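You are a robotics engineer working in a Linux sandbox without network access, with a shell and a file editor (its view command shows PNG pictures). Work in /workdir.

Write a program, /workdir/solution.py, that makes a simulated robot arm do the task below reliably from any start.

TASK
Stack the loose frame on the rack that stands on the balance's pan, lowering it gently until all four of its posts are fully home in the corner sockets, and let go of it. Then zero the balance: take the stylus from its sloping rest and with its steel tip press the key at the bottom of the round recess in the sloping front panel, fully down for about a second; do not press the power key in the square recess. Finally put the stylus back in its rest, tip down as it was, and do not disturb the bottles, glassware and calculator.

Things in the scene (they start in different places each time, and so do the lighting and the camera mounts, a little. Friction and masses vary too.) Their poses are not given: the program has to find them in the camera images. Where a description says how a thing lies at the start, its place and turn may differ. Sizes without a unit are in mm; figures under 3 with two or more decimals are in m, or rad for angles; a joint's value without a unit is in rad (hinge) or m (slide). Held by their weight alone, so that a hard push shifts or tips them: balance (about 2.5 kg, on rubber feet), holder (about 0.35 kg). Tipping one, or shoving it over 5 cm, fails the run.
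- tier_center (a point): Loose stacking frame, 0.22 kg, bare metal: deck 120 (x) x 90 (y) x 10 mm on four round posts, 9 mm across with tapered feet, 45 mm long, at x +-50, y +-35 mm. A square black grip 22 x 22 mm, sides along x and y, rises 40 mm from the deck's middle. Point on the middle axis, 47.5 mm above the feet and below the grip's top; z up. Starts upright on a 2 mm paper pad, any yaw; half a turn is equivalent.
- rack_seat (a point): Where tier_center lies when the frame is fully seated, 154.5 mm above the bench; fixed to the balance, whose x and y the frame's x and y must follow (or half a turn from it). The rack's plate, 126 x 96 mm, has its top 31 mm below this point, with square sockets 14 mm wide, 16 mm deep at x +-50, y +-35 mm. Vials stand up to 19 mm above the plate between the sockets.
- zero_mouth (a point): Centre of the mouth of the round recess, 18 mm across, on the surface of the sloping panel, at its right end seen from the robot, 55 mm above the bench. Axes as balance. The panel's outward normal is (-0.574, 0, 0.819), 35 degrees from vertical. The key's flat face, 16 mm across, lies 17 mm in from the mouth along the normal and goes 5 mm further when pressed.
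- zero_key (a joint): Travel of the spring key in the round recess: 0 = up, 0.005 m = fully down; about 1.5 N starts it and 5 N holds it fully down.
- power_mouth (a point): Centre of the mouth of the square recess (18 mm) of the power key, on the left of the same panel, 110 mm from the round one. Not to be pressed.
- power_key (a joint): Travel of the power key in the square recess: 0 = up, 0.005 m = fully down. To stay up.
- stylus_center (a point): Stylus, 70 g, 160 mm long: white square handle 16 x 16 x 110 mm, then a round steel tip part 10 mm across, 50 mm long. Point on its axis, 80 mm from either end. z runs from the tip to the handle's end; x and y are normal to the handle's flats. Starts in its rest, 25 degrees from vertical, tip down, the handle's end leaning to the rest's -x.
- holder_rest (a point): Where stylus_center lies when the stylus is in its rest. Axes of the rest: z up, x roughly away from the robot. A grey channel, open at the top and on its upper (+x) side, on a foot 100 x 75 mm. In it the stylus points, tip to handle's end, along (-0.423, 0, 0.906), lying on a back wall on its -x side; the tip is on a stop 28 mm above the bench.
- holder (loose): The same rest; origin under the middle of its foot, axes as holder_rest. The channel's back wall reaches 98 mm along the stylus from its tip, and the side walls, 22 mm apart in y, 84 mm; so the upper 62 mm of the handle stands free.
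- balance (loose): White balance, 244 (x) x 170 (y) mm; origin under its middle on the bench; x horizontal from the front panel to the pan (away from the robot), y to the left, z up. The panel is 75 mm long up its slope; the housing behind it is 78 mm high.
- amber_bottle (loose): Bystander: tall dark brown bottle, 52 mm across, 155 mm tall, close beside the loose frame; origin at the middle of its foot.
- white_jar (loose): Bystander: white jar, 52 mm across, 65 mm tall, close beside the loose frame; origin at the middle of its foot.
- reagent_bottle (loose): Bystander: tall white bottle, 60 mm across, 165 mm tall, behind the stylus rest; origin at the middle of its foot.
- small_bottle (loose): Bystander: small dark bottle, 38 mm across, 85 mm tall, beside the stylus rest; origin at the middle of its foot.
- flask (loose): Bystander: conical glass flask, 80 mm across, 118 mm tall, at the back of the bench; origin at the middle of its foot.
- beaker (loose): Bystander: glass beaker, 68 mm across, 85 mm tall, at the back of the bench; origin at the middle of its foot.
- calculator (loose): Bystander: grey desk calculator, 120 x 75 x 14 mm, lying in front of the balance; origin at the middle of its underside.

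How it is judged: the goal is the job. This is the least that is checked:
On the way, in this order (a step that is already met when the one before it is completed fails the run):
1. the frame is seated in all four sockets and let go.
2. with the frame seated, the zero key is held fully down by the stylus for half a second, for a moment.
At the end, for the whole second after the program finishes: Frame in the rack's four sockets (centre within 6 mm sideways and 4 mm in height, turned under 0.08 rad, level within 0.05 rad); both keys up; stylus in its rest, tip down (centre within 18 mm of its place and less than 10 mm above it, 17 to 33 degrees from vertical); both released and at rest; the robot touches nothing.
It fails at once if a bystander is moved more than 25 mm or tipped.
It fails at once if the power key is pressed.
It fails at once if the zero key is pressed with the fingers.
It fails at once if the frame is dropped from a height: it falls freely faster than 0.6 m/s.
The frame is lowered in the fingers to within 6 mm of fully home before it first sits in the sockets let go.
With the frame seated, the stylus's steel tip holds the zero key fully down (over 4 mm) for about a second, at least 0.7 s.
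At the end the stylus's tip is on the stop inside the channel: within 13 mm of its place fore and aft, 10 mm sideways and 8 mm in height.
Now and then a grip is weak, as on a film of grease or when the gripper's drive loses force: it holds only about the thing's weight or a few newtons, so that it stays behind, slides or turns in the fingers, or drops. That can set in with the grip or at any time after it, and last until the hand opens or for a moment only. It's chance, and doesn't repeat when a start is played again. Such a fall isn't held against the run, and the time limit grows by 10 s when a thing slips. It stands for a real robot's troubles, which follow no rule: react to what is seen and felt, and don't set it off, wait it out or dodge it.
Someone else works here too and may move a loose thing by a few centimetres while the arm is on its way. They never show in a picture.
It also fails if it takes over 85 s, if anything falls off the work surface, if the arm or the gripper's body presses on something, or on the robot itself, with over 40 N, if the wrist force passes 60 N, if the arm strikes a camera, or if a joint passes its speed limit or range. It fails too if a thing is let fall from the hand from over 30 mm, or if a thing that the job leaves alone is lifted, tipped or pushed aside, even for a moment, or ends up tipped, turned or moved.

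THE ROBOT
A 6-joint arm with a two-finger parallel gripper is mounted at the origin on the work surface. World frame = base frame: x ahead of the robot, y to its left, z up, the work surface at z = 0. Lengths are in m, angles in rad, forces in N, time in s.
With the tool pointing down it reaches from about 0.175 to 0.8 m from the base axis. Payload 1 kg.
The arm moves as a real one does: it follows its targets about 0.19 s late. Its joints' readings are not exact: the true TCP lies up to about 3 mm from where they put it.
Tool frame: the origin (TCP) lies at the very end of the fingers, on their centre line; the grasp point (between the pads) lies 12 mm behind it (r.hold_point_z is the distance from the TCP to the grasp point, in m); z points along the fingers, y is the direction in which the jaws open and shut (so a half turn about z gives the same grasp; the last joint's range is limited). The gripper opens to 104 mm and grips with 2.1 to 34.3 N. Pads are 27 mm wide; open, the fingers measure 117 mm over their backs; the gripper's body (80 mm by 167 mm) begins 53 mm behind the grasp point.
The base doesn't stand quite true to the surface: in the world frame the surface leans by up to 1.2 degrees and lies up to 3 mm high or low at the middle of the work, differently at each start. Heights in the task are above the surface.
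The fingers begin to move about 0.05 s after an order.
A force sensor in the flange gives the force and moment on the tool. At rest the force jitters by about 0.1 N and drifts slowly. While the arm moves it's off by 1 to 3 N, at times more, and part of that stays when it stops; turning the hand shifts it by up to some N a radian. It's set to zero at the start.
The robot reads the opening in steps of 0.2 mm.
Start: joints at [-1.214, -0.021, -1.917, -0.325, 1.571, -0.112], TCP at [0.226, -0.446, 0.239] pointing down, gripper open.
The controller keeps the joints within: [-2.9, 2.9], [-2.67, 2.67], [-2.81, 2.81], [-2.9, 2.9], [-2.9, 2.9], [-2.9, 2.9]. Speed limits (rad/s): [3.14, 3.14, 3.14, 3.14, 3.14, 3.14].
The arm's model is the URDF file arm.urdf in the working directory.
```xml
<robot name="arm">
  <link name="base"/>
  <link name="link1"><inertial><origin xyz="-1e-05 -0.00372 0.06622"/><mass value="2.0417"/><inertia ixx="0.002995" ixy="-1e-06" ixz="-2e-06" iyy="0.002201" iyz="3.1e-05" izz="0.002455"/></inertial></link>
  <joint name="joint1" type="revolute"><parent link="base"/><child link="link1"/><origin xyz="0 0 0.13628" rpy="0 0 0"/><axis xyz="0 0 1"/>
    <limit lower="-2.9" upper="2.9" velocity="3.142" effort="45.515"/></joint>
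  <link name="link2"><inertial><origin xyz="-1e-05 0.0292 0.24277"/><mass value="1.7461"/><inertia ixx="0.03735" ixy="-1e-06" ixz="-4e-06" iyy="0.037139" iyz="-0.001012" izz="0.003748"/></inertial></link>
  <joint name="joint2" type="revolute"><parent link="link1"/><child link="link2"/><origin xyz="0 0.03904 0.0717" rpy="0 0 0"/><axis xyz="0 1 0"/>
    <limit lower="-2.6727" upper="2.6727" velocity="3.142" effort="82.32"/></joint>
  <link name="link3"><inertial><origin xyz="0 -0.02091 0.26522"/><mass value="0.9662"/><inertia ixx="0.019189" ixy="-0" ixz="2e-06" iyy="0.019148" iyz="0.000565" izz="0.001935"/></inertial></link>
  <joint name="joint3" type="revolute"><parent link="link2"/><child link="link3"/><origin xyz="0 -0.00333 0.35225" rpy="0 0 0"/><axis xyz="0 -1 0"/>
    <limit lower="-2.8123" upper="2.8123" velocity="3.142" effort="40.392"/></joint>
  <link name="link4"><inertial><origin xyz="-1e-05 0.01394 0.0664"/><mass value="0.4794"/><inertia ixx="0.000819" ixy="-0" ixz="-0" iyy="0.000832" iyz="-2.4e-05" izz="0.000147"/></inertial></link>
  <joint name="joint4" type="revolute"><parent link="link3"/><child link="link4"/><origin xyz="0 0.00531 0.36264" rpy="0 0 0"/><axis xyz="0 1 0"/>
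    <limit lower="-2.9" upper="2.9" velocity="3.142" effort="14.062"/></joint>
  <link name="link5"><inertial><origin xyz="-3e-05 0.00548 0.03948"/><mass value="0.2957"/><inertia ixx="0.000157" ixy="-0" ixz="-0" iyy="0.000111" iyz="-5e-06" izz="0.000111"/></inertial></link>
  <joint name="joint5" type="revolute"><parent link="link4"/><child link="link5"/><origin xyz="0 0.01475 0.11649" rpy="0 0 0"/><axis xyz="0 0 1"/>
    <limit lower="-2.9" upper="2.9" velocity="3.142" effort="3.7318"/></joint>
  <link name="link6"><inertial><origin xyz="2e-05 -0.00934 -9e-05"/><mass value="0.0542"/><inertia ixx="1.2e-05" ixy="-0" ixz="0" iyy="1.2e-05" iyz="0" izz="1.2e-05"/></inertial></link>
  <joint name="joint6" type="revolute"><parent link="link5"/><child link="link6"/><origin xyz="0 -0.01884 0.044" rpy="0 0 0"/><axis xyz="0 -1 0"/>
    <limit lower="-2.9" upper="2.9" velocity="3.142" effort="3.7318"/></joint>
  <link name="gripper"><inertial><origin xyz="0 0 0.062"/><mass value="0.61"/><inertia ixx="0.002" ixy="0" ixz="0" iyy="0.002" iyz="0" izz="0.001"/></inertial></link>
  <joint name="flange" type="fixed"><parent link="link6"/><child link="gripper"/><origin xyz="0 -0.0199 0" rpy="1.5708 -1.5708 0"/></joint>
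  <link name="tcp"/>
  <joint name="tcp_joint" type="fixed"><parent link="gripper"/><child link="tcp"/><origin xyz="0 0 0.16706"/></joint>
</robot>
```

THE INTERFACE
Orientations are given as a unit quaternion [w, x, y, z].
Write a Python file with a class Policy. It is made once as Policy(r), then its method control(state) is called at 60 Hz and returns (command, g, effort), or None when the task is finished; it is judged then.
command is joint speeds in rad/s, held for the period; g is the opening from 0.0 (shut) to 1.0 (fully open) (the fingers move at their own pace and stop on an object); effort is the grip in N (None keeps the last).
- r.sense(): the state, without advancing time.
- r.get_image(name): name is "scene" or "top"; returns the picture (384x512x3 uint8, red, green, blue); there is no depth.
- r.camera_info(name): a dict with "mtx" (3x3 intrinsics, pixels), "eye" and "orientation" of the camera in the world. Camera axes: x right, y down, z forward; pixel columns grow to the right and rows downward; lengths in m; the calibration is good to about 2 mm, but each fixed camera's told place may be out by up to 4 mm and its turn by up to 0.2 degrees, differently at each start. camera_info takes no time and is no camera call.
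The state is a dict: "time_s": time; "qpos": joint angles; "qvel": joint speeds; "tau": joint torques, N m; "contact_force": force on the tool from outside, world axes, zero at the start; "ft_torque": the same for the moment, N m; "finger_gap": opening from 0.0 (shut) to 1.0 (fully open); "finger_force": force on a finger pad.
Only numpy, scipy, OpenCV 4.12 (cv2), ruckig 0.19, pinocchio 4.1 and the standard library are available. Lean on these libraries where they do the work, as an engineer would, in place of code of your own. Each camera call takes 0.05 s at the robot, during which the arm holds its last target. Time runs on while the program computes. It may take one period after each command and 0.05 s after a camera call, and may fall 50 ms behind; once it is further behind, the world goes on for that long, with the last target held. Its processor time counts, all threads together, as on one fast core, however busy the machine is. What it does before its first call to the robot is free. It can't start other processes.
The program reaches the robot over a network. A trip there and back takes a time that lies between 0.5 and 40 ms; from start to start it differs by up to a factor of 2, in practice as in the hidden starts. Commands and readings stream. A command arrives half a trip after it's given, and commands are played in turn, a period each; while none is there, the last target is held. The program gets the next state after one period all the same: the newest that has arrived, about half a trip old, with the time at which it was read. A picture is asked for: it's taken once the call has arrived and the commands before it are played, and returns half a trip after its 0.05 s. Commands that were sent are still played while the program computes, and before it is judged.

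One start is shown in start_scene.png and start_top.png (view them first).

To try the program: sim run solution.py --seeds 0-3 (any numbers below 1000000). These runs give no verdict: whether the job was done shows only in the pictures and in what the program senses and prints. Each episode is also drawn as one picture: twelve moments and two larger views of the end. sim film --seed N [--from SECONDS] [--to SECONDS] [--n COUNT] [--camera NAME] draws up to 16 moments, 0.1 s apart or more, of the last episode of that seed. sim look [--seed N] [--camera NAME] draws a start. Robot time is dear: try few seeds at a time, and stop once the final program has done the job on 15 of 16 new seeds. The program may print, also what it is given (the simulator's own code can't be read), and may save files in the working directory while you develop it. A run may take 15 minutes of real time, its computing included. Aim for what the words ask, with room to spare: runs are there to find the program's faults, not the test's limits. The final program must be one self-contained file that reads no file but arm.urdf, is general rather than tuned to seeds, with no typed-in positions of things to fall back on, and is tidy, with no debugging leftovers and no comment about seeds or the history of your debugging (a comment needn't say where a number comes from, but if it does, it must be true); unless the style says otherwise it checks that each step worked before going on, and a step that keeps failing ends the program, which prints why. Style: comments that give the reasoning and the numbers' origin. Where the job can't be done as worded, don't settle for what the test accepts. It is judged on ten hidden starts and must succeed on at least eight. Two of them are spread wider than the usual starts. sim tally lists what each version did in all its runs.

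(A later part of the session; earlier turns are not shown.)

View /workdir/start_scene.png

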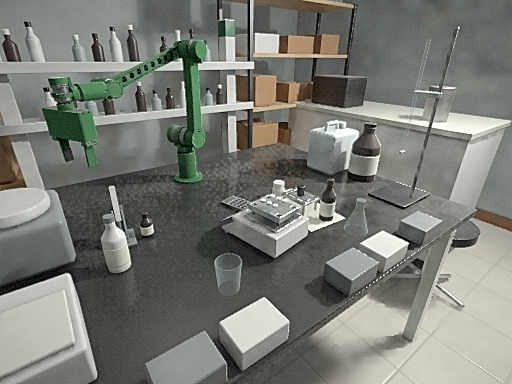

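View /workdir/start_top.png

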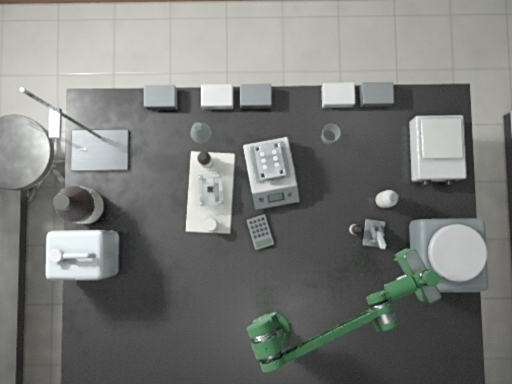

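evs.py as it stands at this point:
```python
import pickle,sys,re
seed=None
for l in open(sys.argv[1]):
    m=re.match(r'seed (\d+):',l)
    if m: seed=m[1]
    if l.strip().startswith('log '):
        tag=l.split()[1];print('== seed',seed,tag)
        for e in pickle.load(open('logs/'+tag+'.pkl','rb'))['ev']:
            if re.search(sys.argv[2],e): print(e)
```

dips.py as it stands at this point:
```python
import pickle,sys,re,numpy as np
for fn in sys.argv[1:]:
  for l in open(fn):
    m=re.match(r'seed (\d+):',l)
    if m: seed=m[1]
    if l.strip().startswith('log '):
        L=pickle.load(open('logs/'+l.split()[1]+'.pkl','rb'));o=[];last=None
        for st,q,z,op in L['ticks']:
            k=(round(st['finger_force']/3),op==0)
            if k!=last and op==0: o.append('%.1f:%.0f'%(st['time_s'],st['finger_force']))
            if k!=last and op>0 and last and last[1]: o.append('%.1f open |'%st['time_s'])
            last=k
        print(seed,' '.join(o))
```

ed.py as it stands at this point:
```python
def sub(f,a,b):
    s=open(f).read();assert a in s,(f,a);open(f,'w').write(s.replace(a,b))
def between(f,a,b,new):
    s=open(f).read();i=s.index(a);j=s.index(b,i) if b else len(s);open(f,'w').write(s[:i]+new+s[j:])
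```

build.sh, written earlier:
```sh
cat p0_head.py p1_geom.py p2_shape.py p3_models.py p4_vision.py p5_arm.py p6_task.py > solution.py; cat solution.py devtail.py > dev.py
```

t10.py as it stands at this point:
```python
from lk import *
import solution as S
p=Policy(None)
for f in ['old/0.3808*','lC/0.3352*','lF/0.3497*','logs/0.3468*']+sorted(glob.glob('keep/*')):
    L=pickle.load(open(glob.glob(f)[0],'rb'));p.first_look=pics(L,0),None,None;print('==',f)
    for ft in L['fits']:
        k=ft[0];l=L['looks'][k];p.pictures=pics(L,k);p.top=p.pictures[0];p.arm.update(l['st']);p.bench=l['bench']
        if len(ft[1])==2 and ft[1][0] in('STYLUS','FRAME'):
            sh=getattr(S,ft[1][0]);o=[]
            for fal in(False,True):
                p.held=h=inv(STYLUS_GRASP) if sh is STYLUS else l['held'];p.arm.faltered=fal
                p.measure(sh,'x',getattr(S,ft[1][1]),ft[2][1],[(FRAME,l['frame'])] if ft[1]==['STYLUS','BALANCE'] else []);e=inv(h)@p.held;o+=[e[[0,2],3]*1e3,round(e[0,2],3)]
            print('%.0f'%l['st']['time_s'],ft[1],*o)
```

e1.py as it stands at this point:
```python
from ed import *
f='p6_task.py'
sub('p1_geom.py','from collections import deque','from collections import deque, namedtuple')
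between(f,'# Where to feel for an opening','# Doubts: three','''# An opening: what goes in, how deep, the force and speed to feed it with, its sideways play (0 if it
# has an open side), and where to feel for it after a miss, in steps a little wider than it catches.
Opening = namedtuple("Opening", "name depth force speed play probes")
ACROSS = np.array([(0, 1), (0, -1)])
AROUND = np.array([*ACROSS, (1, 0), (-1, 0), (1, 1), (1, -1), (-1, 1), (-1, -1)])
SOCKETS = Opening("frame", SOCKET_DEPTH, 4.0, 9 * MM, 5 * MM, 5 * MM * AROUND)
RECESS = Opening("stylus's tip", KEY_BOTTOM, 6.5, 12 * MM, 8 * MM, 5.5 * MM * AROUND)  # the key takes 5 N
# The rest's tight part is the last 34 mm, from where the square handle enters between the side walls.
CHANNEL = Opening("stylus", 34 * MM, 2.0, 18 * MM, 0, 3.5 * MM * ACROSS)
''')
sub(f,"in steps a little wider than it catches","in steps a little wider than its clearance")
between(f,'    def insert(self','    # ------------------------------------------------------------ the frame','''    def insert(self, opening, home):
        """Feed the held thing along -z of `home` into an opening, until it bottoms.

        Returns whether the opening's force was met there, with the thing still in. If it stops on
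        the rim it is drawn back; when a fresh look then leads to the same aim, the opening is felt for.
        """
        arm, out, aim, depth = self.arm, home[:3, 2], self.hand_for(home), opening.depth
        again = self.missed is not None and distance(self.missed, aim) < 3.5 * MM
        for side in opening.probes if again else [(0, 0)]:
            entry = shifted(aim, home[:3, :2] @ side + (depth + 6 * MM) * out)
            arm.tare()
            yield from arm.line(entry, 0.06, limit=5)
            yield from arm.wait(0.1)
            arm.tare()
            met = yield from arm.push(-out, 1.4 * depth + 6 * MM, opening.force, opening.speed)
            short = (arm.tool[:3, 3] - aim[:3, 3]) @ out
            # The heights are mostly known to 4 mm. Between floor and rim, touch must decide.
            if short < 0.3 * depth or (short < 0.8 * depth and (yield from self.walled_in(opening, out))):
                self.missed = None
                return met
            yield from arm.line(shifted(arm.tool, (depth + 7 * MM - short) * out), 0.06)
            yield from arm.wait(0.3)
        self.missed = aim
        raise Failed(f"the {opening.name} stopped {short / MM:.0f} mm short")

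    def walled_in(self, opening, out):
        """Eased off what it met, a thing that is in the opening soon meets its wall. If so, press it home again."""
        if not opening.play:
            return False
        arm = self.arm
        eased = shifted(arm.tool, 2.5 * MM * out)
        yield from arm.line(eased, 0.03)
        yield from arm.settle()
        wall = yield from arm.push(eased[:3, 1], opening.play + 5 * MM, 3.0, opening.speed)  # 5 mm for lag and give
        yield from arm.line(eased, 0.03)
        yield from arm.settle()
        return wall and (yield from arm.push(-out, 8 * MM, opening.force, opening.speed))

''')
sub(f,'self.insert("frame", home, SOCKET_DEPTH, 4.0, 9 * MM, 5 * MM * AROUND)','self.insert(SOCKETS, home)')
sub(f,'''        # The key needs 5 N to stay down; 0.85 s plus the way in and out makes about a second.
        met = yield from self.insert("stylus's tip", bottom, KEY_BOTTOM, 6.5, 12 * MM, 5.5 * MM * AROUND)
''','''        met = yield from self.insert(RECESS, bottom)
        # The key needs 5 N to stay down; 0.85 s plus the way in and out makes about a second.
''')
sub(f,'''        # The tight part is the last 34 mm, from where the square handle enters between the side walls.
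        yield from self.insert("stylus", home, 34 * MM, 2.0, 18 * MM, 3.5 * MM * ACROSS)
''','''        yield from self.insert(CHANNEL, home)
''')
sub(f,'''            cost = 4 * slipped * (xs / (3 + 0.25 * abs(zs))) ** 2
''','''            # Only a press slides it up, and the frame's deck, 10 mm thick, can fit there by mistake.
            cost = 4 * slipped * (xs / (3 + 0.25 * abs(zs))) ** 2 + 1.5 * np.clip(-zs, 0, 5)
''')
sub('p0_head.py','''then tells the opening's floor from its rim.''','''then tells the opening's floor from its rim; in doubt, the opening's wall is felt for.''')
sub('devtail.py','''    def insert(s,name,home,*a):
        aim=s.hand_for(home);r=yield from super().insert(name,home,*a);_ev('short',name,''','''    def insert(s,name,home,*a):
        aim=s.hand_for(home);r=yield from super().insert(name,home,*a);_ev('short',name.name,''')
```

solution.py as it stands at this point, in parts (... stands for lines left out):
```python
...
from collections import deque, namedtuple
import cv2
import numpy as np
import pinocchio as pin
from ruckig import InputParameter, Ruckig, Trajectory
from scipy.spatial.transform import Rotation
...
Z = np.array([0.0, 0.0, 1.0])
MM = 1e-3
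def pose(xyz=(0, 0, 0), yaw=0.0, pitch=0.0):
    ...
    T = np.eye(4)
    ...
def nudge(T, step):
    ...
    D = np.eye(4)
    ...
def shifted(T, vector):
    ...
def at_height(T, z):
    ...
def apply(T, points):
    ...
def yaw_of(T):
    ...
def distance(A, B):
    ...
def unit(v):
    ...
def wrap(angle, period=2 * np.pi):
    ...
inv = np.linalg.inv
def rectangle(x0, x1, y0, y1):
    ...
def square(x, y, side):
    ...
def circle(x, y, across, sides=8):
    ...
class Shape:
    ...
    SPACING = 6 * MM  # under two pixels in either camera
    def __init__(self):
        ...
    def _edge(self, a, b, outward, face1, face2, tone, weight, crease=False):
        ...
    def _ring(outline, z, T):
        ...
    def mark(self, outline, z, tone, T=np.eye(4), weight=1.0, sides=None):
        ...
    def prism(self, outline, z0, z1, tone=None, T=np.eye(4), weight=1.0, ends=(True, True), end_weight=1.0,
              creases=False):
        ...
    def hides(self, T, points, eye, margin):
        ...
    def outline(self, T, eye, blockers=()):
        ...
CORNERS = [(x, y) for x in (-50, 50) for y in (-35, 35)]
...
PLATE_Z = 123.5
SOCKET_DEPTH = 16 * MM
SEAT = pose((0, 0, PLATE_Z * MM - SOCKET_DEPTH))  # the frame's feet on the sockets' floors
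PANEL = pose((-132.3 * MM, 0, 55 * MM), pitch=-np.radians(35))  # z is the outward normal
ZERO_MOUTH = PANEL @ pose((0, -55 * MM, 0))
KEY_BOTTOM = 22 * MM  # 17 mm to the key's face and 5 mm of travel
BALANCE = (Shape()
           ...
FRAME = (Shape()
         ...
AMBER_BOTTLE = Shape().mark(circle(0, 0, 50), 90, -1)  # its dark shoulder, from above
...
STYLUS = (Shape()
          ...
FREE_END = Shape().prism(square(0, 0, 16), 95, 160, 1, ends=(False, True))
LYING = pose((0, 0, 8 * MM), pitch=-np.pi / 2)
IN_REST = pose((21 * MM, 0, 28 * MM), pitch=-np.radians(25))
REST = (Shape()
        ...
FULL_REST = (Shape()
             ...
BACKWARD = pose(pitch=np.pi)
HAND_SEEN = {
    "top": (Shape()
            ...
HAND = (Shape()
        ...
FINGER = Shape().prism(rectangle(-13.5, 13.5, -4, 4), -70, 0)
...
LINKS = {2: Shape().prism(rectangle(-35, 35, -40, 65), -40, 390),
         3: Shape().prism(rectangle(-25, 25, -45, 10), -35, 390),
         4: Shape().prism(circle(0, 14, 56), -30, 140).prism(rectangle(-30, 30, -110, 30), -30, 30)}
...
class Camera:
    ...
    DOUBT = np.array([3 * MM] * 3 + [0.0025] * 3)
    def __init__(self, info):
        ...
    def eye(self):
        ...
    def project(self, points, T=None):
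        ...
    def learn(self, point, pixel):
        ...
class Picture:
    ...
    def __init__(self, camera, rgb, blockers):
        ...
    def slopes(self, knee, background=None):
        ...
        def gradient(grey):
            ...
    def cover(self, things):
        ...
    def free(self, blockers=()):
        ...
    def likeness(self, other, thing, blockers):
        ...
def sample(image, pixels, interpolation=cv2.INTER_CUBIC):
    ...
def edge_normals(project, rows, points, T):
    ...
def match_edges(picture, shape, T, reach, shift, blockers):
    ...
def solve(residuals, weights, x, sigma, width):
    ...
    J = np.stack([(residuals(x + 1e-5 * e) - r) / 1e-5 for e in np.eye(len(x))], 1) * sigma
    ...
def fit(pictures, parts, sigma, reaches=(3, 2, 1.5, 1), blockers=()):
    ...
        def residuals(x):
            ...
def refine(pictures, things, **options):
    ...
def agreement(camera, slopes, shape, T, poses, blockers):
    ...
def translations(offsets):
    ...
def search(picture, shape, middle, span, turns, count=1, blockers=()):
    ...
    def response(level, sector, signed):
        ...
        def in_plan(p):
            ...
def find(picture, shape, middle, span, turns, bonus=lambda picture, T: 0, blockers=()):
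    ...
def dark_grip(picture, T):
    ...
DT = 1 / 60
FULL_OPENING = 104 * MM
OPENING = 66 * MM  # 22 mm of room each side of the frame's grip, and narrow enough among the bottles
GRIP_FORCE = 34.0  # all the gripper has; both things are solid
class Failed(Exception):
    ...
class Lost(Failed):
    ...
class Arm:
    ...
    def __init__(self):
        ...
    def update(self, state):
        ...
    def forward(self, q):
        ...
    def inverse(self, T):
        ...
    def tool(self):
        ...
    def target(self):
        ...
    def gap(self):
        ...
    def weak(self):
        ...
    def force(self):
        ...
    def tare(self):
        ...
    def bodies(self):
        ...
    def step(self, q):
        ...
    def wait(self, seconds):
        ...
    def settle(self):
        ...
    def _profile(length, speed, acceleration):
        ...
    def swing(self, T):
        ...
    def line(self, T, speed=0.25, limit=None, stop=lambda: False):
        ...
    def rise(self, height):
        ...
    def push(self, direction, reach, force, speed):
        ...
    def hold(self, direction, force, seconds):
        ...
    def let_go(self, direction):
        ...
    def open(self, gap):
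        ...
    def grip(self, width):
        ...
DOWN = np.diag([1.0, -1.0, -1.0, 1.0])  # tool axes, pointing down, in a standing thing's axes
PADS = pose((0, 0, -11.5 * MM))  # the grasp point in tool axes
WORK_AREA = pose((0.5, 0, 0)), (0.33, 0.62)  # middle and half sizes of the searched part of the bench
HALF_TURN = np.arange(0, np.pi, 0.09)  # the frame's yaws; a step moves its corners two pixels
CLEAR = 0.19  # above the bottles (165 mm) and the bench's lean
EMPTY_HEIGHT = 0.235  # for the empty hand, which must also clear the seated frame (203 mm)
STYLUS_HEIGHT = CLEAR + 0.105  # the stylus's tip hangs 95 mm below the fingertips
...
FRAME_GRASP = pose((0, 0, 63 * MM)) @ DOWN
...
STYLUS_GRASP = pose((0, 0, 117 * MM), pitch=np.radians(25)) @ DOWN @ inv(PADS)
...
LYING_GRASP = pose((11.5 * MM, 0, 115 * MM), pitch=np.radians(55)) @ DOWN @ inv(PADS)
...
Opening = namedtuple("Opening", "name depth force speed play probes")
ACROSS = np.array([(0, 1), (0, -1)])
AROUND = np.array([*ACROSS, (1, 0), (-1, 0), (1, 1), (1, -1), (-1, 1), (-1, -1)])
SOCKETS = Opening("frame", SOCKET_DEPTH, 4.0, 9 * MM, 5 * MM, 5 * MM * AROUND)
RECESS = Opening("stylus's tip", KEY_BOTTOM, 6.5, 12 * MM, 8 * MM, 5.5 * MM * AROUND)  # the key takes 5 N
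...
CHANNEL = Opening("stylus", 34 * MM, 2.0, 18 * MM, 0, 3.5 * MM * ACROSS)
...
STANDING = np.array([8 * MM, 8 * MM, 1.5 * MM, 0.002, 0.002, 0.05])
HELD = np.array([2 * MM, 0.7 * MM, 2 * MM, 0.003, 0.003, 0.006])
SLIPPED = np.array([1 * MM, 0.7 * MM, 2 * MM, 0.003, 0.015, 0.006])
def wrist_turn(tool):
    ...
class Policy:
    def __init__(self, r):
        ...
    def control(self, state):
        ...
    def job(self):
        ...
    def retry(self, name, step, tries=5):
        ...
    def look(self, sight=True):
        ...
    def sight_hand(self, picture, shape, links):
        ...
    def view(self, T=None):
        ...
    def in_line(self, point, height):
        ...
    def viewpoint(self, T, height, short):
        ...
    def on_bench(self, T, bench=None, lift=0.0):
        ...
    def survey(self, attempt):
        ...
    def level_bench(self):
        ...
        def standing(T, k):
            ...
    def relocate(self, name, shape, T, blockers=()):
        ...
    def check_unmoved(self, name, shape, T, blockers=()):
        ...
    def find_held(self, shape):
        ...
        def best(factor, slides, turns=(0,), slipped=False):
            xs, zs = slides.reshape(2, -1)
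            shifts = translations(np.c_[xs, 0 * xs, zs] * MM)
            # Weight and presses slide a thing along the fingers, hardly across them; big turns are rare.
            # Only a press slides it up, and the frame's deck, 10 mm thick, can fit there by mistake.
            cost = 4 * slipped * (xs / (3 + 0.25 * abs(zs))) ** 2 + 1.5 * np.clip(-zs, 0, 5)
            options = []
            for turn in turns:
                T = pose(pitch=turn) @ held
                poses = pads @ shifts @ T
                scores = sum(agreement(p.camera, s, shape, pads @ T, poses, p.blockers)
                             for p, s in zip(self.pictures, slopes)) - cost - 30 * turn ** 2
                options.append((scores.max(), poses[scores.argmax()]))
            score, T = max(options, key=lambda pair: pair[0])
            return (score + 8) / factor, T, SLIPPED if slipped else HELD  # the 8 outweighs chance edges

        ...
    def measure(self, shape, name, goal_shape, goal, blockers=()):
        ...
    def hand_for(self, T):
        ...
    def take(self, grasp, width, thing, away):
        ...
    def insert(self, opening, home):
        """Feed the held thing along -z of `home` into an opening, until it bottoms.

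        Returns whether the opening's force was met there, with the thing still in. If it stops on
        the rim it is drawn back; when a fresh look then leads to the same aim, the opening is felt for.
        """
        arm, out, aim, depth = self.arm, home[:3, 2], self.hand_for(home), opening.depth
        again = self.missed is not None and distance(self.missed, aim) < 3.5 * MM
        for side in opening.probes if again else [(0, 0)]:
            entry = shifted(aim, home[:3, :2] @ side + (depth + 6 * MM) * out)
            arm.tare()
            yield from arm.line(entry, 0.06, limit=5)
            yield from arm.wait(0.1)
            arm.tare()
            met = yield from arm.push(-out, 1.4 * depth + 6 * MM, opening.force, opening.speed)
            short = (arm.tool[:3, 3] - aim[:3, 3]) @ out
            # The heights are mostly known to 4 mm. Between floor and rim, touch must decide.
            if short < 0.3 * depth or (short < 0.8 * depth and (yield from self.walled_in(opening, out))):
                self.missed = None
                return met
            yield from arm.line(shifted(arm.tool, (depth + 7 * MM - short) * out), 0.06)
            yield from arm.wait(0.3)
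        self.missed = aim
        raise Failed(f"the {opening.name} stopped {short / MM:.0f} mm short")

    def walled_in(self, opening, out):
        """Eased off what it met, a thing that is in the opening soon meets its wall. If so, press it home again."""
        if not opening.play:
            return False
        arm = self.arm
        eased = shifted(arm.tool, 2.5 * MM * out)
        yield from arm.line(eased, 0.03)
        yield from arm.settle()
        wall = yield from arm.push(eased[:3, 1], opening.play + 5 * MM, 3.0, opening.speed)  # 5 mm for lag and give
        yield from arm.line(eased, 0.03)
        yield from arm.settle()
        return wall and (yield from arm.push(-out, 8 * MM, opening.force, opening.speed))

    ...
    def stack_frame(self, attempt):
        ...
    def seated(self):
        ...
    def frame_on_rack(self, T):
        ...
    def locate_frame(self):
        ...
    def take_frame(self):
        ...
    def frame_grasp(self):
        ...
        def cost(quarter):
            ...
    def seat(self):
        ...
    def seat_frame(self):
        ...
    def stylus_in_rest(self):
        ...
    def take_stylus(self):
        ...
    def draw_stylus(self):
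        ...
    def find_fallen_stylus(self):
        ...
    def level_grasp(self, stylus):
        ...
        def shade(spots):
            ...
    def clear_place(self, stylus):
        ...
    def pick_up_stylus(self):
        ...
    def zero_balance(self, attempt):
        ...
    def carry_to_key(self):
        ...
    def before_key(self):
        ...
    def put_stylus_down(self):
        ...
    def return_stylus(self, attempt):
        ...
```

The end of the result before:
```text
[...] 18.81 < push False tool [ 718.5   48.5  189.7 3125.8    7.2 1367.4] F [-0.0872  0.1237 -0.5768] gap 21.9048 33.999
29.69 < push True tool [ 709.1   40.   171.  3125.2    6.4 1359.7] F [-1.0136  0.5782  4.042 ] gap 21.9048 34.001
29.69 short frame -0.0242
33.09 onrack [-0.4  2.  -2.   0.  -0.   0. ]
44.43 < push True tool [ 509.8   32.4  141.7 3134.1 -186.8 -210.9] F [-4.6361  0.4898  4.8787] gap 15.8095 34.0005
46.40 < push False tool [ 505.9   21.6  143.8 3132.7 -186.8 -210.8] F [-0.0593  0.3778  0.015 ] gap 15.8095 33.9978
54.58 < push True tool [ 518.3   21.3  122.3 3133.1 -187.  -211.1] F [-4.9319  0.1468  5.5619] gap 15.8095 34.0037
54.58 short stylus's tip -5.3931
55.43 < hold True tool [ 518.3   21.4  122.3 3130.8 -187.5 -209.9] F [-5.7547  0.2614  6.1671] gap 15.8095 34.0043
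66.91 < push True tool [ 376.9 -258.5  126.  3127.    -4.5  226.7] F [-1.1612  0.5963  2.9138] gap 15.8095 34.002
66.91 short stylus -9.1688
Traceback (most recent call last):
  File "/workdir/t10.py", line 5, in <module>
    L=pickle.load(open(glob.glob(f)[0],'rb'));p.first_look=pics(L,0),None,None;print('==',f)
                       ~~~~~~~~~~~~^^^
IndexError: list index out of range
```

```bash
cd /workdir && python3 evs.py oJ.txt 'rough|held|STYLUS \[|grip' | cut -c1-200; python3 dips.py oJ.txt; sed -i "s#'logs/0.3468\*'#'logs/0.3181*'#" t10.py; python3 t10.py > t10b.txt; awk '/==/{f=$2;next}{print f,$0}' t10b.txt | cut -c1-120
```

```text
== seed 112 0.31810.0174
7.33 > grip
7.72 < grip None tool [ 412.6  336.1   59.2 3126.8   -3.2  631.2] F [0.4692 0.0534 0.5093] gap 21.9048 33.9996
11.25 rough [-0.  0. -2.  0.  0.  0.] 
11.25 held [-0.   0.3 -1.4 -0.2  0.1 -0.6]
23.05 rough [ 0. -1. -0.  0.  0.  0.] 
23.05 held [ 0.1 -1.9  0.5 -0.  -0.1  0. ]
36.58 > grip
36.98 < grip None tool [ 367.6 -260.7  121.5 3131.5   -7.7  226.3] F [ 0.3517 -0.3437  0.0932] gap 15.8095 33.998
41.23 rough [-1.2 -0.  -5.   0.   0.   0. ] 
41.23 fit STYLUS [ 530.2   18.7  106.5   -8.  -622.6 -208.7] q[0.83 0.74] BALANCE [ 710.    35.8   -0.3   -5.5  -11.3 -212. ] q[0.96 0.66]
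41.23 held [-1.   0.1 -4.2  0.1 -0.   0.1]
49.29 rough [-2.2 -0.  -2.3  0.   0.   0. ] 
49.29 fit STYLUS [ 530.3   27.4  115.1   -7.6 -621.9 -208.4] q[0.79 0.56] BALANCE [ 710.    35.9   -0.2   -5.2  -11.3 -212.4] q[0.91 0.76]
49.29 held [-2.   0.3 -2.4  0.5 -0.   0.4]
59.16 rough [-4.   0.  -1.5 -0.  -0.   0. ] 
59.16 fit STYLUS [ 322.4 -137.1  204.6   -1.7 -685.8 -401. ] q[0.85 0.67] REST [ 396.6 -253.6    0.7   -9.6   -8.2  227.3] q[0.92 0.5 ]
59.16 held [-4.7  0.2 -1.3  0.2  0.1  0. ]
112 7.3:0 7.6:2 7.6:34 29.9 open | 36.6:0 36.9:34 67.2 open |
old/0.3808* 12 ['FRAME', 'BALANCE'] [-1.35 -0.68] 0.0 [-0.66 -0.48] 0.001
old/0.3808* 18 ['FRAME', 'BALANCE'] [ 0.84 -0.15] 0.0 [-0.19 -0.11] 0.004
old/0.3808* 41 ['STYLUS', 'BALANCE'] [ 0.22 -0.75] -0.0 [ 0.47 -0.15] -0.003
old/0.3808* 49 ['STYLUS', 'BALANCE'] [-1.89  7.58] -0.0 [-0.41  9.22] 0.001
old/0.3808* 57 ['STYLUS', 'REST'] [-8.42 -1.66] -0.0 [-19.05 -22.05] -0.0
lC/0.3352* 11 ['FRAME', 'BALANCE'] [-0.24  0.84] -0.0 [-0.03  0.48] -0.001
lC/0.3352* 29 ['STYLUS', 'BALANCE'] [-2.02 -4.8 ] 0.0 [-2.72 -5.19] 0.001
lC/0.3352* 32 ['STYLUS', 'REST'] [-2.9  -0.68] -0.0 [-1.05 -1.17] 0.003
lC/0.3352* 51 ['STYLUS', 'BALANCE'] [-8.91 -1.79] 0.0 [-14.3   -2.36] 0.09
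lC/0.3352* 55 ['STYLUS', 'BALANCE'] [-8.86 -1.64] 0.0 [-15.81  -2.29] 0.12
lC/0.3352* 64 ['STYLUS', 'REST'] [-7.98  1.29] 0.0 [-14.55   0.84] 0.121
lF/0.3497* 11 ['FRAME', 'BALANCE'] [-4.07 -1.16] 0.0 [-4.2 -1.6] 0.006
lF/0.3497* 28 ['STYLUS', 'BALANCE'] [-11.57 -25.98] -0.095 [-19.08 -25.93] 0.026
lF/0.3497* 32 ['STYLUS', 'BALANCE'] [-29.17 -28.91] 0.061 [-28.98 -28.94] 0.059
lF/0.3497* 41 ['STYLUS', 'REST'] [-33.5  -25.46] 0.145 [-33.1  -25.47] 0.142
logs/0.3181* 11 ['FRAME', 'BALANCE'] [-0.01 -1.28] 0.0 [ 0.01 -1.26] 0.0
logs/0.3181* 23 ['FRAME', 'BALANCE'] [0.08 0.15] -0.0 [0.1  0.19] -0.0
logs/0.3181* 41 ['STYLUS', 'BALANCE'] [-0.97 -4.21] -0.0 [-2.7  -3.92] 0.027
logs/0.3181* 49 ['STYLUS', 'BALANCE'] [0.3  0.65] -0.0 [0.4  0.65] -0.001
logs/0.3181* 59 ['STYLUS', 'REST'] [-0.27  2.3 ] 0.0 [0.26 2.05] 0.003
keep/0.3165-0.0231.pkl 11 ['FRAME', 'BALANCE'] [-1.68 -1.28] 0.0 [-2.   -1.02] 0.002
keep/0.3165-0.0231.pkl 29 ['STYLUS', 'BALANCE'] [1.11 3.01] -0.0 [-0.74  3.5 ] 0.024
keep/0.3165-0.0231.pkl 37 ['STYLUS', 'REST'] [0.1  0.09] 0.0 [-2.07  0.15] 0.022
keep/0.32210.0058.pkl 11 ['FRAME', 'BALANCE'] [-2.08 -2.61] 0.0 [-2.32 -2.99] 0.004
keep/0.32210.0058.pkl 15 ['FRAME', 'BALANCE'] [-0.57  1.95] 0.0 [-0.15  1.89] 0.001
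keep/0.32210.0058.pkl 33 ['STYLUS', 'BALANCE'] [ 0.68 -1.3 ] -0.0 [ 0.01 -1.61] -0.004
keep/0.32210.0058.pkl 41 ['STYLUS', 'REST'] [-1.83 -1.29] 0.0 [-1.42 -1.52] 0.003
keep/0.3243-0.0070.pkl 12 ['FRAME', 'BALANCE'] [ 0.59 -1.92] -0.0 [ 0.33 -1.9 ] -0.001
keep/0.3243-0.0070.pkl 20 ['FRAME', 'BALANCE'] [-0.93  0.65] -0.0 [-0.09  0.29] -0.0
keep/0.3243-0.0070.pkl 38 ['STYLUS', 'BALANCE'] [ 1.55 -1.02] 0.0 [ 0.09 -1.79] -0.005
keep/0.3243-0.0070.pkl 47 ['STYLUS', 'REST'] [2.71 4.68] -0.0 [2.74 5.24] -0.001
keep/0.32900.0207.pkl 12 ['FRAME', 'BALANCE'] [0.8  2.64] -0.0 [1.51 3.1 ] 0.001
keep/0.32900.0207.pkl 29 ['STYLUS', 'BALANCE'] [-0.93  0.01] -0.0 [-2.71  0.31] 0.026
keep/0.32900.0207.pkl 37 ['STYLUS', 'REST'] [1.26 1.74] 0.0 [0.79 1.88] 0.001
keep/0.33160.0408.pkl 11 ['FRAME', 'BALANCE'] [ 0.49 -1.12] 0.0 [ 0.01 -1.48] 0.003
keep/0.33160.0408.pkl 29 ['STYLUS', 'BALANCE'] [-4.24 -0.11] -0.0 [-5.85 -0.59] 0.028
keep/0.33160.0408.pkl 37 ['STYLUS', 'REST'] [-6.61 -0.35] -0.0 [-4.93 -0.22] 0.001
keep/0.3352-0.0084.pkl 11 ['FRAME', 'BALANCE'] [-0.42  0.55] -0.0 [-0.13  0.55] -0.001
keep/0.3352-0.0084.pkl 29 ['STYLUS', 'BALANCE'] [-13.74 -28.74] 0.002 [-13.74 -28.74] 0.002
keep/0.3352-0.0084.pkl 38 ['STYLUS', 'REST'] [-0.97 -5.35] -0.0 [-12.83 -23.44] -0.001
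keep/0.34550.0568.pkl 11 ['FRAME', 'BALANCE'] [5.69 2.03] -0.0 [4.77 1.95] -0.004
keep/0.34550.0568.pkl 15 ['FRAME', 'BALANCE'] [-0.72 -0.83] -0.0 [-0.16 -0.51] -0.0
keep/0.34550.0568.pkl 32 ['STYLUS', 'BALANCE'] [0.86 0.22] -0.0 [0.56 0.43] -0.002
keep/0.34550.0568.pkl 41 ['STYLUS', 'REST'] [-0.98  1.17] -0.0 [-5.11 -3.82] 0.029
keep/0.3463-0.0041.pkl 11 ['FRAME', 'BALANCE'] [0.95 0.07] -0.0 [0.48 0.12] -0.003
keep/0.3463-0.0041.pkl 28 ['STYLUS', 'BALANCE'] [-3.59 -2.67] 0.0 [-3.57 -2.7 ] 0.001
keep/0.3463-0.0041.pkl 37 ['STYLUS', 'REST'] [-2.33  0.2 ] -0.0 [-3.4   0.53] 0.03
keep/0.3468-0.0116.pkl 12 ['FRAME', 'BALANCE'] [-1.3  3.1] -0.0 [-1.33  3.17] -0.005
keep/0.3468-0.0116.pkl 29 ['STYLUS', 'BALANCE'] [ 0.26 -0.17] -0.0 [ 0.24 -0.12] -0.001
keep/0.3468-0.0116.pkl 38 ['STYLUS', 'REST'] [-2.72 -2.64] -0.0 [-5.22 -4.25] 0.028
keep/0.34970.0283.pkl 11 ['FRAME', 'BALANCE'] [-4.07 -1.16] 0.0 [-4.2 -1.6] 0.006
keep/0.34970.0283.pkl 28 ['STYLUS', 'BALANCE'] [-11.57 -25.98] -0.095 [-19.08 -25.93] 0.026
keep/0.34970.0283.pkl 32 ['STYLUS', 'BALANCE'] [-29.17 -28.91] 0.061 [-28.98 -28.94] 0.059
keep/0.34970.0283.pkl 41 ['STYLUS', 'REST'] [-33.5  -25.46] 0.145 [-33.1  -25.47] 0.142
keep/0.35390.0093.pkl 12 ['FRAME', 'BALANCE'] [2.59 0.19] 0.0 [2.05 0.18] 0.001
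keep/0.35390.0093.pkl 17 ['FRAME', 'BALANCE'] [ 0.78 -0.02] -0.0 [ 0.51 -0.11] -0.005
keep/0.35390.0093.pkl 35 ['STYLUS', 'BALANCE'] [-6.99 -2.58] -0.0 [-10.41  -2.88] 0.059
keep/0.35390.0093.pkl 44 ['STYLUS', 'REST'] [-6.87 -2.63] 0.0 [-8.01 -2.82] 0.034
keep/0.35670.0155.pkl 11 ['FRAME', 'BALANCE'] [3.15 1.07] 0.0 [2.28 1.45] 0.001
keep/0.35670.0155.pkl 29 ['STYLUS', 'BALANCE'] [-1.06  0.51] -0.0 [-2.64  0.17] 0.025
keep/0.35670.0155.pkl 38 ['STYLUS', 'REST'] [0.15 3.09] -0.0 [0.13 3.27] -0.004
keep/0.35960.0096.pkl 11 ['FRAME', 'BALANCE'] [-1.91  3.19] 0.0 [-2.    3.19] 0.001
keep/0.35960.0096.pkl 28 ['STYLUS', 'BALANCE'] [ 1.46 -1.46] 0.0 [ 0.86 -2.05] 0.001
keep/0.35960.0096.pkl 36 ['STYLUS', 'REST'] [-1.84 -3.07] -0.0 [-1.58 -3.87] -0.002
keep/0.3665-0.0022.pkl 12 ['FRAME', 'BALANCE'] [0.29 2.61] 0.0 [-0.11  2.92] 0.001
keep/0.3665-0.0022.pkl 30 ['STYLUS', 'BALANCE'] [ 0.98 -0.61] -0.0 [-0.06 -1.39] -0.003
keep/0.3665-0.0022.pkl 38 ['STYLUS', 'REST'] [1.11 0.96] 0.0 [0.73 1.12] -0.001
keep/0.37020.0281.pkl 12 ['FRAME', 'BALANCE'] [-0.82  0.81] 0.0 [-0.47  0.39] 0.004
keep/0.37020.0281.pkl 20 ['FRAME', 'BALANCE'] [ 1.64 -0.28] 0.0 [ 1.93 -0.34] 0.001
keep/0.37020.0281.pkl 37 ['STYLUS', 'BALANCE'] [-0.37  0.17] -0.0 [-0.01  0.03] 0.0
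keep/0.37020.0281.pkl 46 ['STYLUS', 'REST'] [-0.12  1.29] -0.0 [0.56 1.61] 0.001
keep/0.38080.0289.pkl 13 ['FRAME', 'BALANCE'] [-1.8   3.09] -0.0 [-0.58  2.71] -0.001
keep/0.38080.0289.pkl 20 ['FRAME', 'BALANCE'] [0.33 0.06] -0.0 [1.29 0.01] 0.002
keep/0.38080.0289.pkl 37 ['STYLUS', 'BALANCE'] [ 0.61 -0.25] 0.0 [ 0.26 -0.07] -0.002
keep/0.38080.0289.pkl 46 ['STYLUS', 'REST'] [-3.81 -3.62] -0.0 [-13.89  -8.84] 0.084
keep/0.39200.0025.pkl 10 ['FRAME', 'BALANCE'] [-0.4  -0.57] -0.0 [-0.14 -0.25] -0.001
keep/0.39200.0025.pkl 15 ['FRAME', 'BALANCE'] [0.11 1.25] 0.0 [0.2  1.24] 0.0
keep/0.39200.0025.pkl 34 ['STYLUS', 'BALANCE'] [-0.03  0.37] 0.0 [0.02 0.35] 0.001
keep/0.39200.0025.pkl 43 ['STYLUS', 'REST'] [-0.28 -0.32] -0.0 [1.99 0.52] 0.003
keep/0.3982-0.0066.pkl 11 ['FRAME', 'BALANCE'] [-2.44  1.68] -0.0 [-2.16  1.68] -0.001
keep/0.3982-0.0066.pkl 28 ['STYLUS', 'BALANCE'] [-0.26  0.83] -0.0 [0.26 0.63] -0.0
keep/0.3982-0.0066.pkl 37 ['STYLUS', 'REST'] [-0.6  -1.41] 0.0 [-0.34 -0.8 ] 0.0
keep/0.4005-0.0048.pkl 12 ['FRAME', 'BALANCE'] [0.46 1.53] -0.0 [0.34 1.19] -0.002
keep/0.4005-0.0048.pkl 30 ['STYLUS', 'BALANCE'] [0.58 0.16] 0.0 [0.14 0.36] -0.0
keep/0.4005-0.0048.pkl 38 ['STYLUS', 'REST'] [-1.06  1.99] -0.0 [-2.29  2.24] 0.029
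keep/0.40100.0493.pkl 11 ['FRAME', 'BALANCE'] [0.07 1.57] -0.0 [0.06 1.12] -0.0
keep/0.40100.0493.pkl 29 ['STYLUS', 'BALANCE'] [ 0.23 -0.8 ] 0.0 [-0.57 -1.33] -0.0
keep/0.40100.0493.pkl 37 ['STYLUS', 'REST'] [-2.84 -0.15] -0.0 [-2.06  0.21] 0.0
```

```bash
cd /workdir && cat > e1.py <<'E'
from ed import *
f='p6_task.py'
sub(f,'''            # Only a press slides it up, and the frame's deck, 10 mm thick, can fit there by mistake.
            cost = 4 * slipped * (xs / (3 + 0.25 * abs(zs))) ** 2 + 1.5 * np.clip(-zs, 0, 5)
''','''            cost = 4 * slipped * (xs / (3 + 0.25 * abs(zs))) ** 2
            if shape is FRAME:  # it seldom slides up, but the deck's two edges, 10 mm apart, can make it seem so
                cost += 1.5 * np.clip(-zs, 0, 5)
''')
sub(f,'''            if short < 0.3 * depth or (short < 0.8 * depth and (yield from self.walled_in(opening, out))):
''','''            doubtful = opening.play and 0.3 * depth < short < 0.8 * depth
            if (yield from self.walled_in(opening, out)) if doubtful else short < 0.5 * depth:
''')
sub(f,'''        if not opening.play:
            return False
''','')
E
python3 e1.py && sh build.sh && awk 'length>120' solution.py; python3 t10.py | awk '/==/{f=$2;next}{print f,$0}' | grep -E '3181|3808|0.3468' | cut -c1-110; md5sum solution.py; sim run solution.py --seeds 200-207 > f3.txt 2>&1; grep -v drawn f3.txt
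```

```text
old/0.3808* 12 ['FRAME', 'BALANCE'] [-1.35 -0.68] 0.0 [-0.66 -0.48] 0.001
old/0.3808* 18 ['FRAME', 'BALANCE'] [ 0.84 -0.15] 0.0 [-0.19 -0.11] 0.004
old/0.3808* 41 ['STYLUS', 'BALANCE'] [ 0.22 -0.75] -0.0 [ 0.47 -0.15] -0.003
old/0.3808* 49 ['STYLUS', 'BALANCE'] [-1.89  7.58] -0.0 [-0.41  9.22] 0.001
old/0.3808* 57 ['STYLUS', 'REST'] [-4.11  8.37] -0.0 [-15.96  12.52] 0.145
logs/0.3181* 11 ['FRAME', 'BALANCE'] [-0.01 -1.28] 0.0 [ 0.01 -1.26] 0.0
logs/0.3181* 23 ['FRAME', 'BALANCE'] [0.08 0.15] -0.0 [0.1  0.19] -0.0
logs/0.3181* 41 ['STYLUS', 'BALANCE'] [0.82 0.56] -0.0 [-0.6  0.7] 0.028
logs/0.3181* 49 ['STYLUS', 'BALANCE'] [0.57 1.14] -0.0 [ 5.3  11.27] -0.001
logs/0.3181* 59 ['STYLUS', 'REST'] [1.73 4.7 ] 0.0 [-0.61  5.14] 0.028
keep/0.3468-0.0116.pkl 12 ['FRAME', 'BALANCE'] [-1.3  3.1] -0.0 [-1.33  3.17] -0.005
keep/0.3468-0.0116.pkl 29 ['STYLUS', 'BALANCE'] [ 0.26 -0.17] -0.0 [ 0.24 -0.12] -0.001
keep/0.3468-0.0116.pkl 38 ['STYLUS', 'REST'] [2.97 4.62] -0.0 [-0.9   3.46] 0.025
keep/0.38080.0289.pkl 13 ['FRAME', 'BALANCE'] [-1.8   3.09] -0.0 [-0.58  2.71] -0.001
keep/0.38080.0289.pkl 20 ['FRAME', 'BALANCE'] [0.33 0.06] -0.0 [1.29 0.01] 0.002
keep/0.38080.0289.pkl 37 ['STYLUS', 'BALANCE'] [0.48 0.32] -0.0 [0.65 0.83] -0.001
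keep/0.38080.0289.pkl 46 ['STYLUS', 'REST'] [0.66 3.99] -0.0 [-0.88  4.32] 0.027
e03528468fc4291e5c20c3b755ede055  solution.py
seed 200: ran (49.08 s, 1.81 s of it while the program computed)
  peaks (forces smoothed over 0.04 s; joint_speed as a share of its limit): {'wrist_N': 10.22, 'joint_speed': 0.69}
  printed:
    Done: frame seated, balance zeroed, stylus in its rest.
seed 201: ran (50.27 s, 1.78 s of it while the program computed)
  peaks (forces smoothed over 0.04 s; joint_speed as a share of its limit): {'wrist_N': 9.51, 'joint_speed': 0.58}
  printed:
    Done: frame seated, balance zeroed, stylus in its rest.
seed 202: ran (50.21 s, 1.79 s of it while the program computed)
  peaks (forces smoothed over 0.04 s; joint_speed as a share of its limit): {'wrist_N': 9.77, 'joint_speed': 0.68}
  printed:
    Done: frame seated, balance zeroed, stylus in its rest.
seed 203: ran (56.42 s, 2.1 s of it while the program computed)
  peaks (forces smoothed over 0.04 s; joint_speed as a share of its limit): {'wrist_N': 11.88, 'joint_speed': 0.36}; upsets: ['balance was moved 23 mm at 15.4 s']
  printed:
    16.2 s, stacking the frame: the frame stopped 17 mm short
    Done: frame seated, balance zeroed, stylus in its rest.
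seed 204: ran (48.39 s, 1.71 s of it while the program computed)
  peaks (forces smoothed over 0.04 s; joint_speed as a share of its limit): {'wrist_N': 10.44, 'joint_speed': 0.37}
  printed:
    Done: frame seated, balance zeroed, stylus in its rest.
seed 205: ran (53.92 s, 2.03 s of it while the program computed)
  peaks (forces smoothed over 0.04 s; joint_speed as a share of its limit): {'wrist_N': 9.11, 'joint_speed': 0.39}; upsets: ['balance was moved 21 mm at 12.6 s']
  printed:
    13.6 s, stacking the frame: the balance seems to have been moved
    Done: frame seated, balance zeroed, stylus in its rest.
seed 206: ran (56.09 s, 2.14 s of it while the program computed)
  peaks (forces smoothed over 0.04 s; joint_speed as a share of its limit): {'wrist_N': 11.18, 'joint_speed': 0.67}; upsets: ['balance was moved 22 mm at 14.6 s']
  printed:
    15.6 s, stacking the frame: the frame stopped 17 mm short
    Done: frame seated, balance zeroed, stylus in its rest.
seed 207: ran (52.29 s, 2.14 s of it while the program computed)
  peaks (forces smoothed over 0.04 s; joint_speed as a share of its limit): {'wrist_N': 9.76, 'joint_speed': 0.55}; upsets: ['balance was moved 16 mm at 11.1 s']
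  printed:
    12.8 s, stacking the frame: the balance seems to have been moved
    Done: frame seated, balance zeroed, stylus in its rest.
8 run
```

```bash
cd /workdir && sim run solution.py --seeds 208-215 > f4.txt 2>&1; grep -v drawn f4.txt; python3 - <<'E'
import cv2,numpy as np,re
fs=[re.search(r'seed (\d+) drawn, picture: (\S+)',l).groups() for f in('f3.txt','f4.txt') for l in open(f) if 'drawn' in l]
T=[];S=[]
for s,f in fs:
    im=cv2.imread(f);a=im[675+170:675+340,600+110:600+480];a=cv2.resize(a,None,fx=1.3,fy=1.3,interpolation=cv2.INTER_CUBIC);cv2.putText(a,s,(3,15),0,.5,(0,255,255));S.append(a)
cv2.imwrite('a.png',np.vstack([np.hstack(S[i:i+4]) for i in range(0,16,4)]))
E
```

View /workdir/a.png

```text
seed 208: ran (50.38 s, 1.95 s of it while the program computed)
  peaks (forces smoothed over 0.04 s; joint_speed as a share of its limit): {'wrist_N': 11.51, 'joint_speed': 0.7}
  printed:
    7.4 s: the grip is weak; setting the thing down to take it again
    25.2 s: the grip is weak; setting the thing down to take it again
    Done: frame seated, balance zeroed, stylus in its rest.
seed 209: ran (48.77 s, 1.72 s of it while the program computed)
  peaks (forces smoothed over 0.04 s; joint_speed as a share of its limit): {'wrist_N': 9.3, 'joint_speed': 0.68}
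  printed:
    Done: frame seated, balance zeroed, stylus in its rest.
seed 210: ran (56.99 s, 2.07 s of it while the program computed)
  peaks (forces smoothed over 0.04 s; joint_speed as a share of its limit): {'wrist_N': 10.21, 'joint_speed': 0.69}; upsets: ['balance was moved 23 mm at 13.7 s']
  printed:
    16.1 s, stacking the frame: the frame stopped 16 mm short
    Done: frame seated, balance zeroed, stylus in its rest.
seed 211: ran (57.63 s, 2.23 s of it while the program computed)
  peaks (forces smoothed over 0.04 s; joint_speed as a share of its limit): {'wrist_N': 10.18, 'joint_speed': 0.37}; upsets: ['balance was moved 22 mm at 14.7 s']
  printed:
    17.1 s, stacking the frame: the frame stopped 16 mm short
    Done: frame seated, balance zeroed, stylus in its rest.
seed 212: ran (47.23 s, 1.62 s of it while the program computed)
  peaks (forces smoothed over 0.04 s; joint_speed as a share of its limit): {'wrist_N': 11.04, 'joint_speed': 0.36}
  printed:
    Done: frame seated, balance zeroed, stylus in its rest.
seed 213: ran (49.37 s, 1.66 s of it while the program computed)
  peaks (forces smoothed over 0.04 s; joint_speed as a share of its limit): {'wrist_N': 10.12, 'joint_speed': 0.61}
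  printed:
    Done: frame seated, balance zeroed, stylus in its rest.
seed 214: ran (52.82 s, 2.17 s of it while the program computed)
  peaks (forces smoothed over 0.04 s; joint_speed as a share of its limit): {'wrist_N': 9.96, 'joint_speed': 0.62}; upsets: ['balance was moved 24 mm at 11.6 s']
  printed:
    12.7 s, stacking the frame: the balance seems to have been moved
    Done: frame seated, balance zeroed, stylus in its rest.
seed 215: ran (53.3 s, 2.14 s of it while the program computed)
  peaks (forces smoothed over 0.04 s; joint_speed as a share of its limit): {'wrist_N': 9.01, 'joint_speed': 0.62}; upsets: ['balance was moved 25 mm at 12.4 s']
  printed:
    13.6 s, stacking the frame: the balance seems to have been moved
    Done: frame seated, balance zeroed, stylus in its rest.
8 run
```

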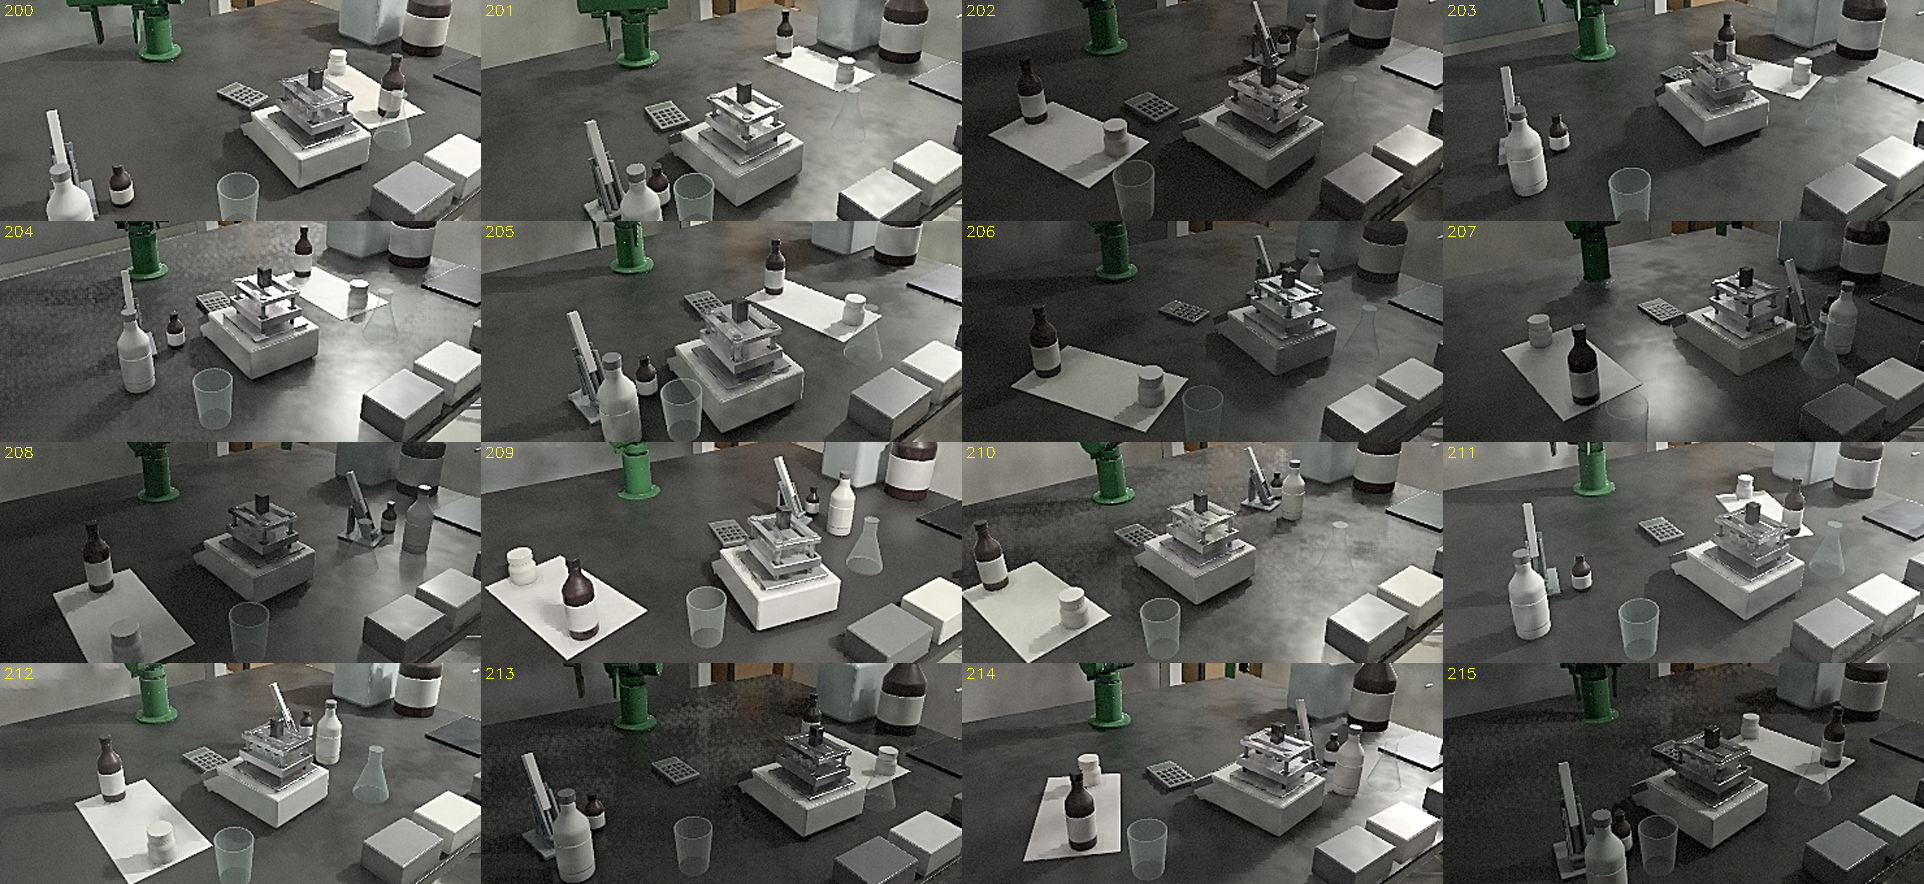

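```bash
cd /workdir && md5sum solution.py && wc -l solution.py && grep -n -i -E 'seed|debug|todo|open\(.*["'"'"']' solution.py; sim tally | tail -45
```

```text
e03528468fc4291e5c20c3b755ede055  solution.py
1254 solution.py
versions 1-13: 72 runs
version 14, injB.py: 3 runs, on seeds 14,16-17; peak wrist force 17 N, highest fall 182 mm, largest shift of a thing to be left alone 9 mm
version 15, injE.py: 1 runs, on seeds 14; peak wrist force 10 N, highest fall 0 mm, largest shift of a thing to be left alone 0 mm
version 16, injB.py: 3 runs, on seeds 14,16,18; peak wrist force 8 N, highest fall 164 mm, largest shift of a thing to be left alone 0 mm
version 17, injG.py: 1 runs, on seeds 17; peak wrist force 11 N, highest fall 0 mm, largest shift of a thing to be left alone 0 mm
version 18, injH.py: 1 runs, on seeds 19; peak wrist force 16 N, highest fall 0 mm, largest shift of a thing to be left alone 0 mm
version 19, injA.py: 1 runs, on seeds 20; peak wrist force 2 N, highest fall 140 mm, largest shift of a thing to be left alone 0 mm
version 20, injF.py: 1 runs, on seeds 21; peak wrist force 8 N, highest fall 0 mm, largest shift of a thing to be left alone 0 mm
version 21, solution.py: 16 runs, on seeds 100-115; peak wrist force 13 N, highest fall 0 mm, largest shift of a thing to be left alone 0 mm
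version 22, dev.py: 1 runs, on seeds 112; peak wrist force 8 N, highest fall 0 mm, largest shift of a thing to be left alone 0 mm
version 23, injI.py: 1 runs, on seeds 112; peak wrist force 11 N, highest fall 0 mm, largest shift of a thing to be left alone 0 mm
version 24, injJ.py: 1 runs, on seeds 112; peak wrist force 13 N, highest fall 0 mm, largest shift of a thing to be left alone 0 mm
version 25, solution.py as it stands: 16 runs, on seeds 200-215; peak wrist force 12 N, highest fall 0 mm, largest shift of a thing to be left alone 0 mm
```

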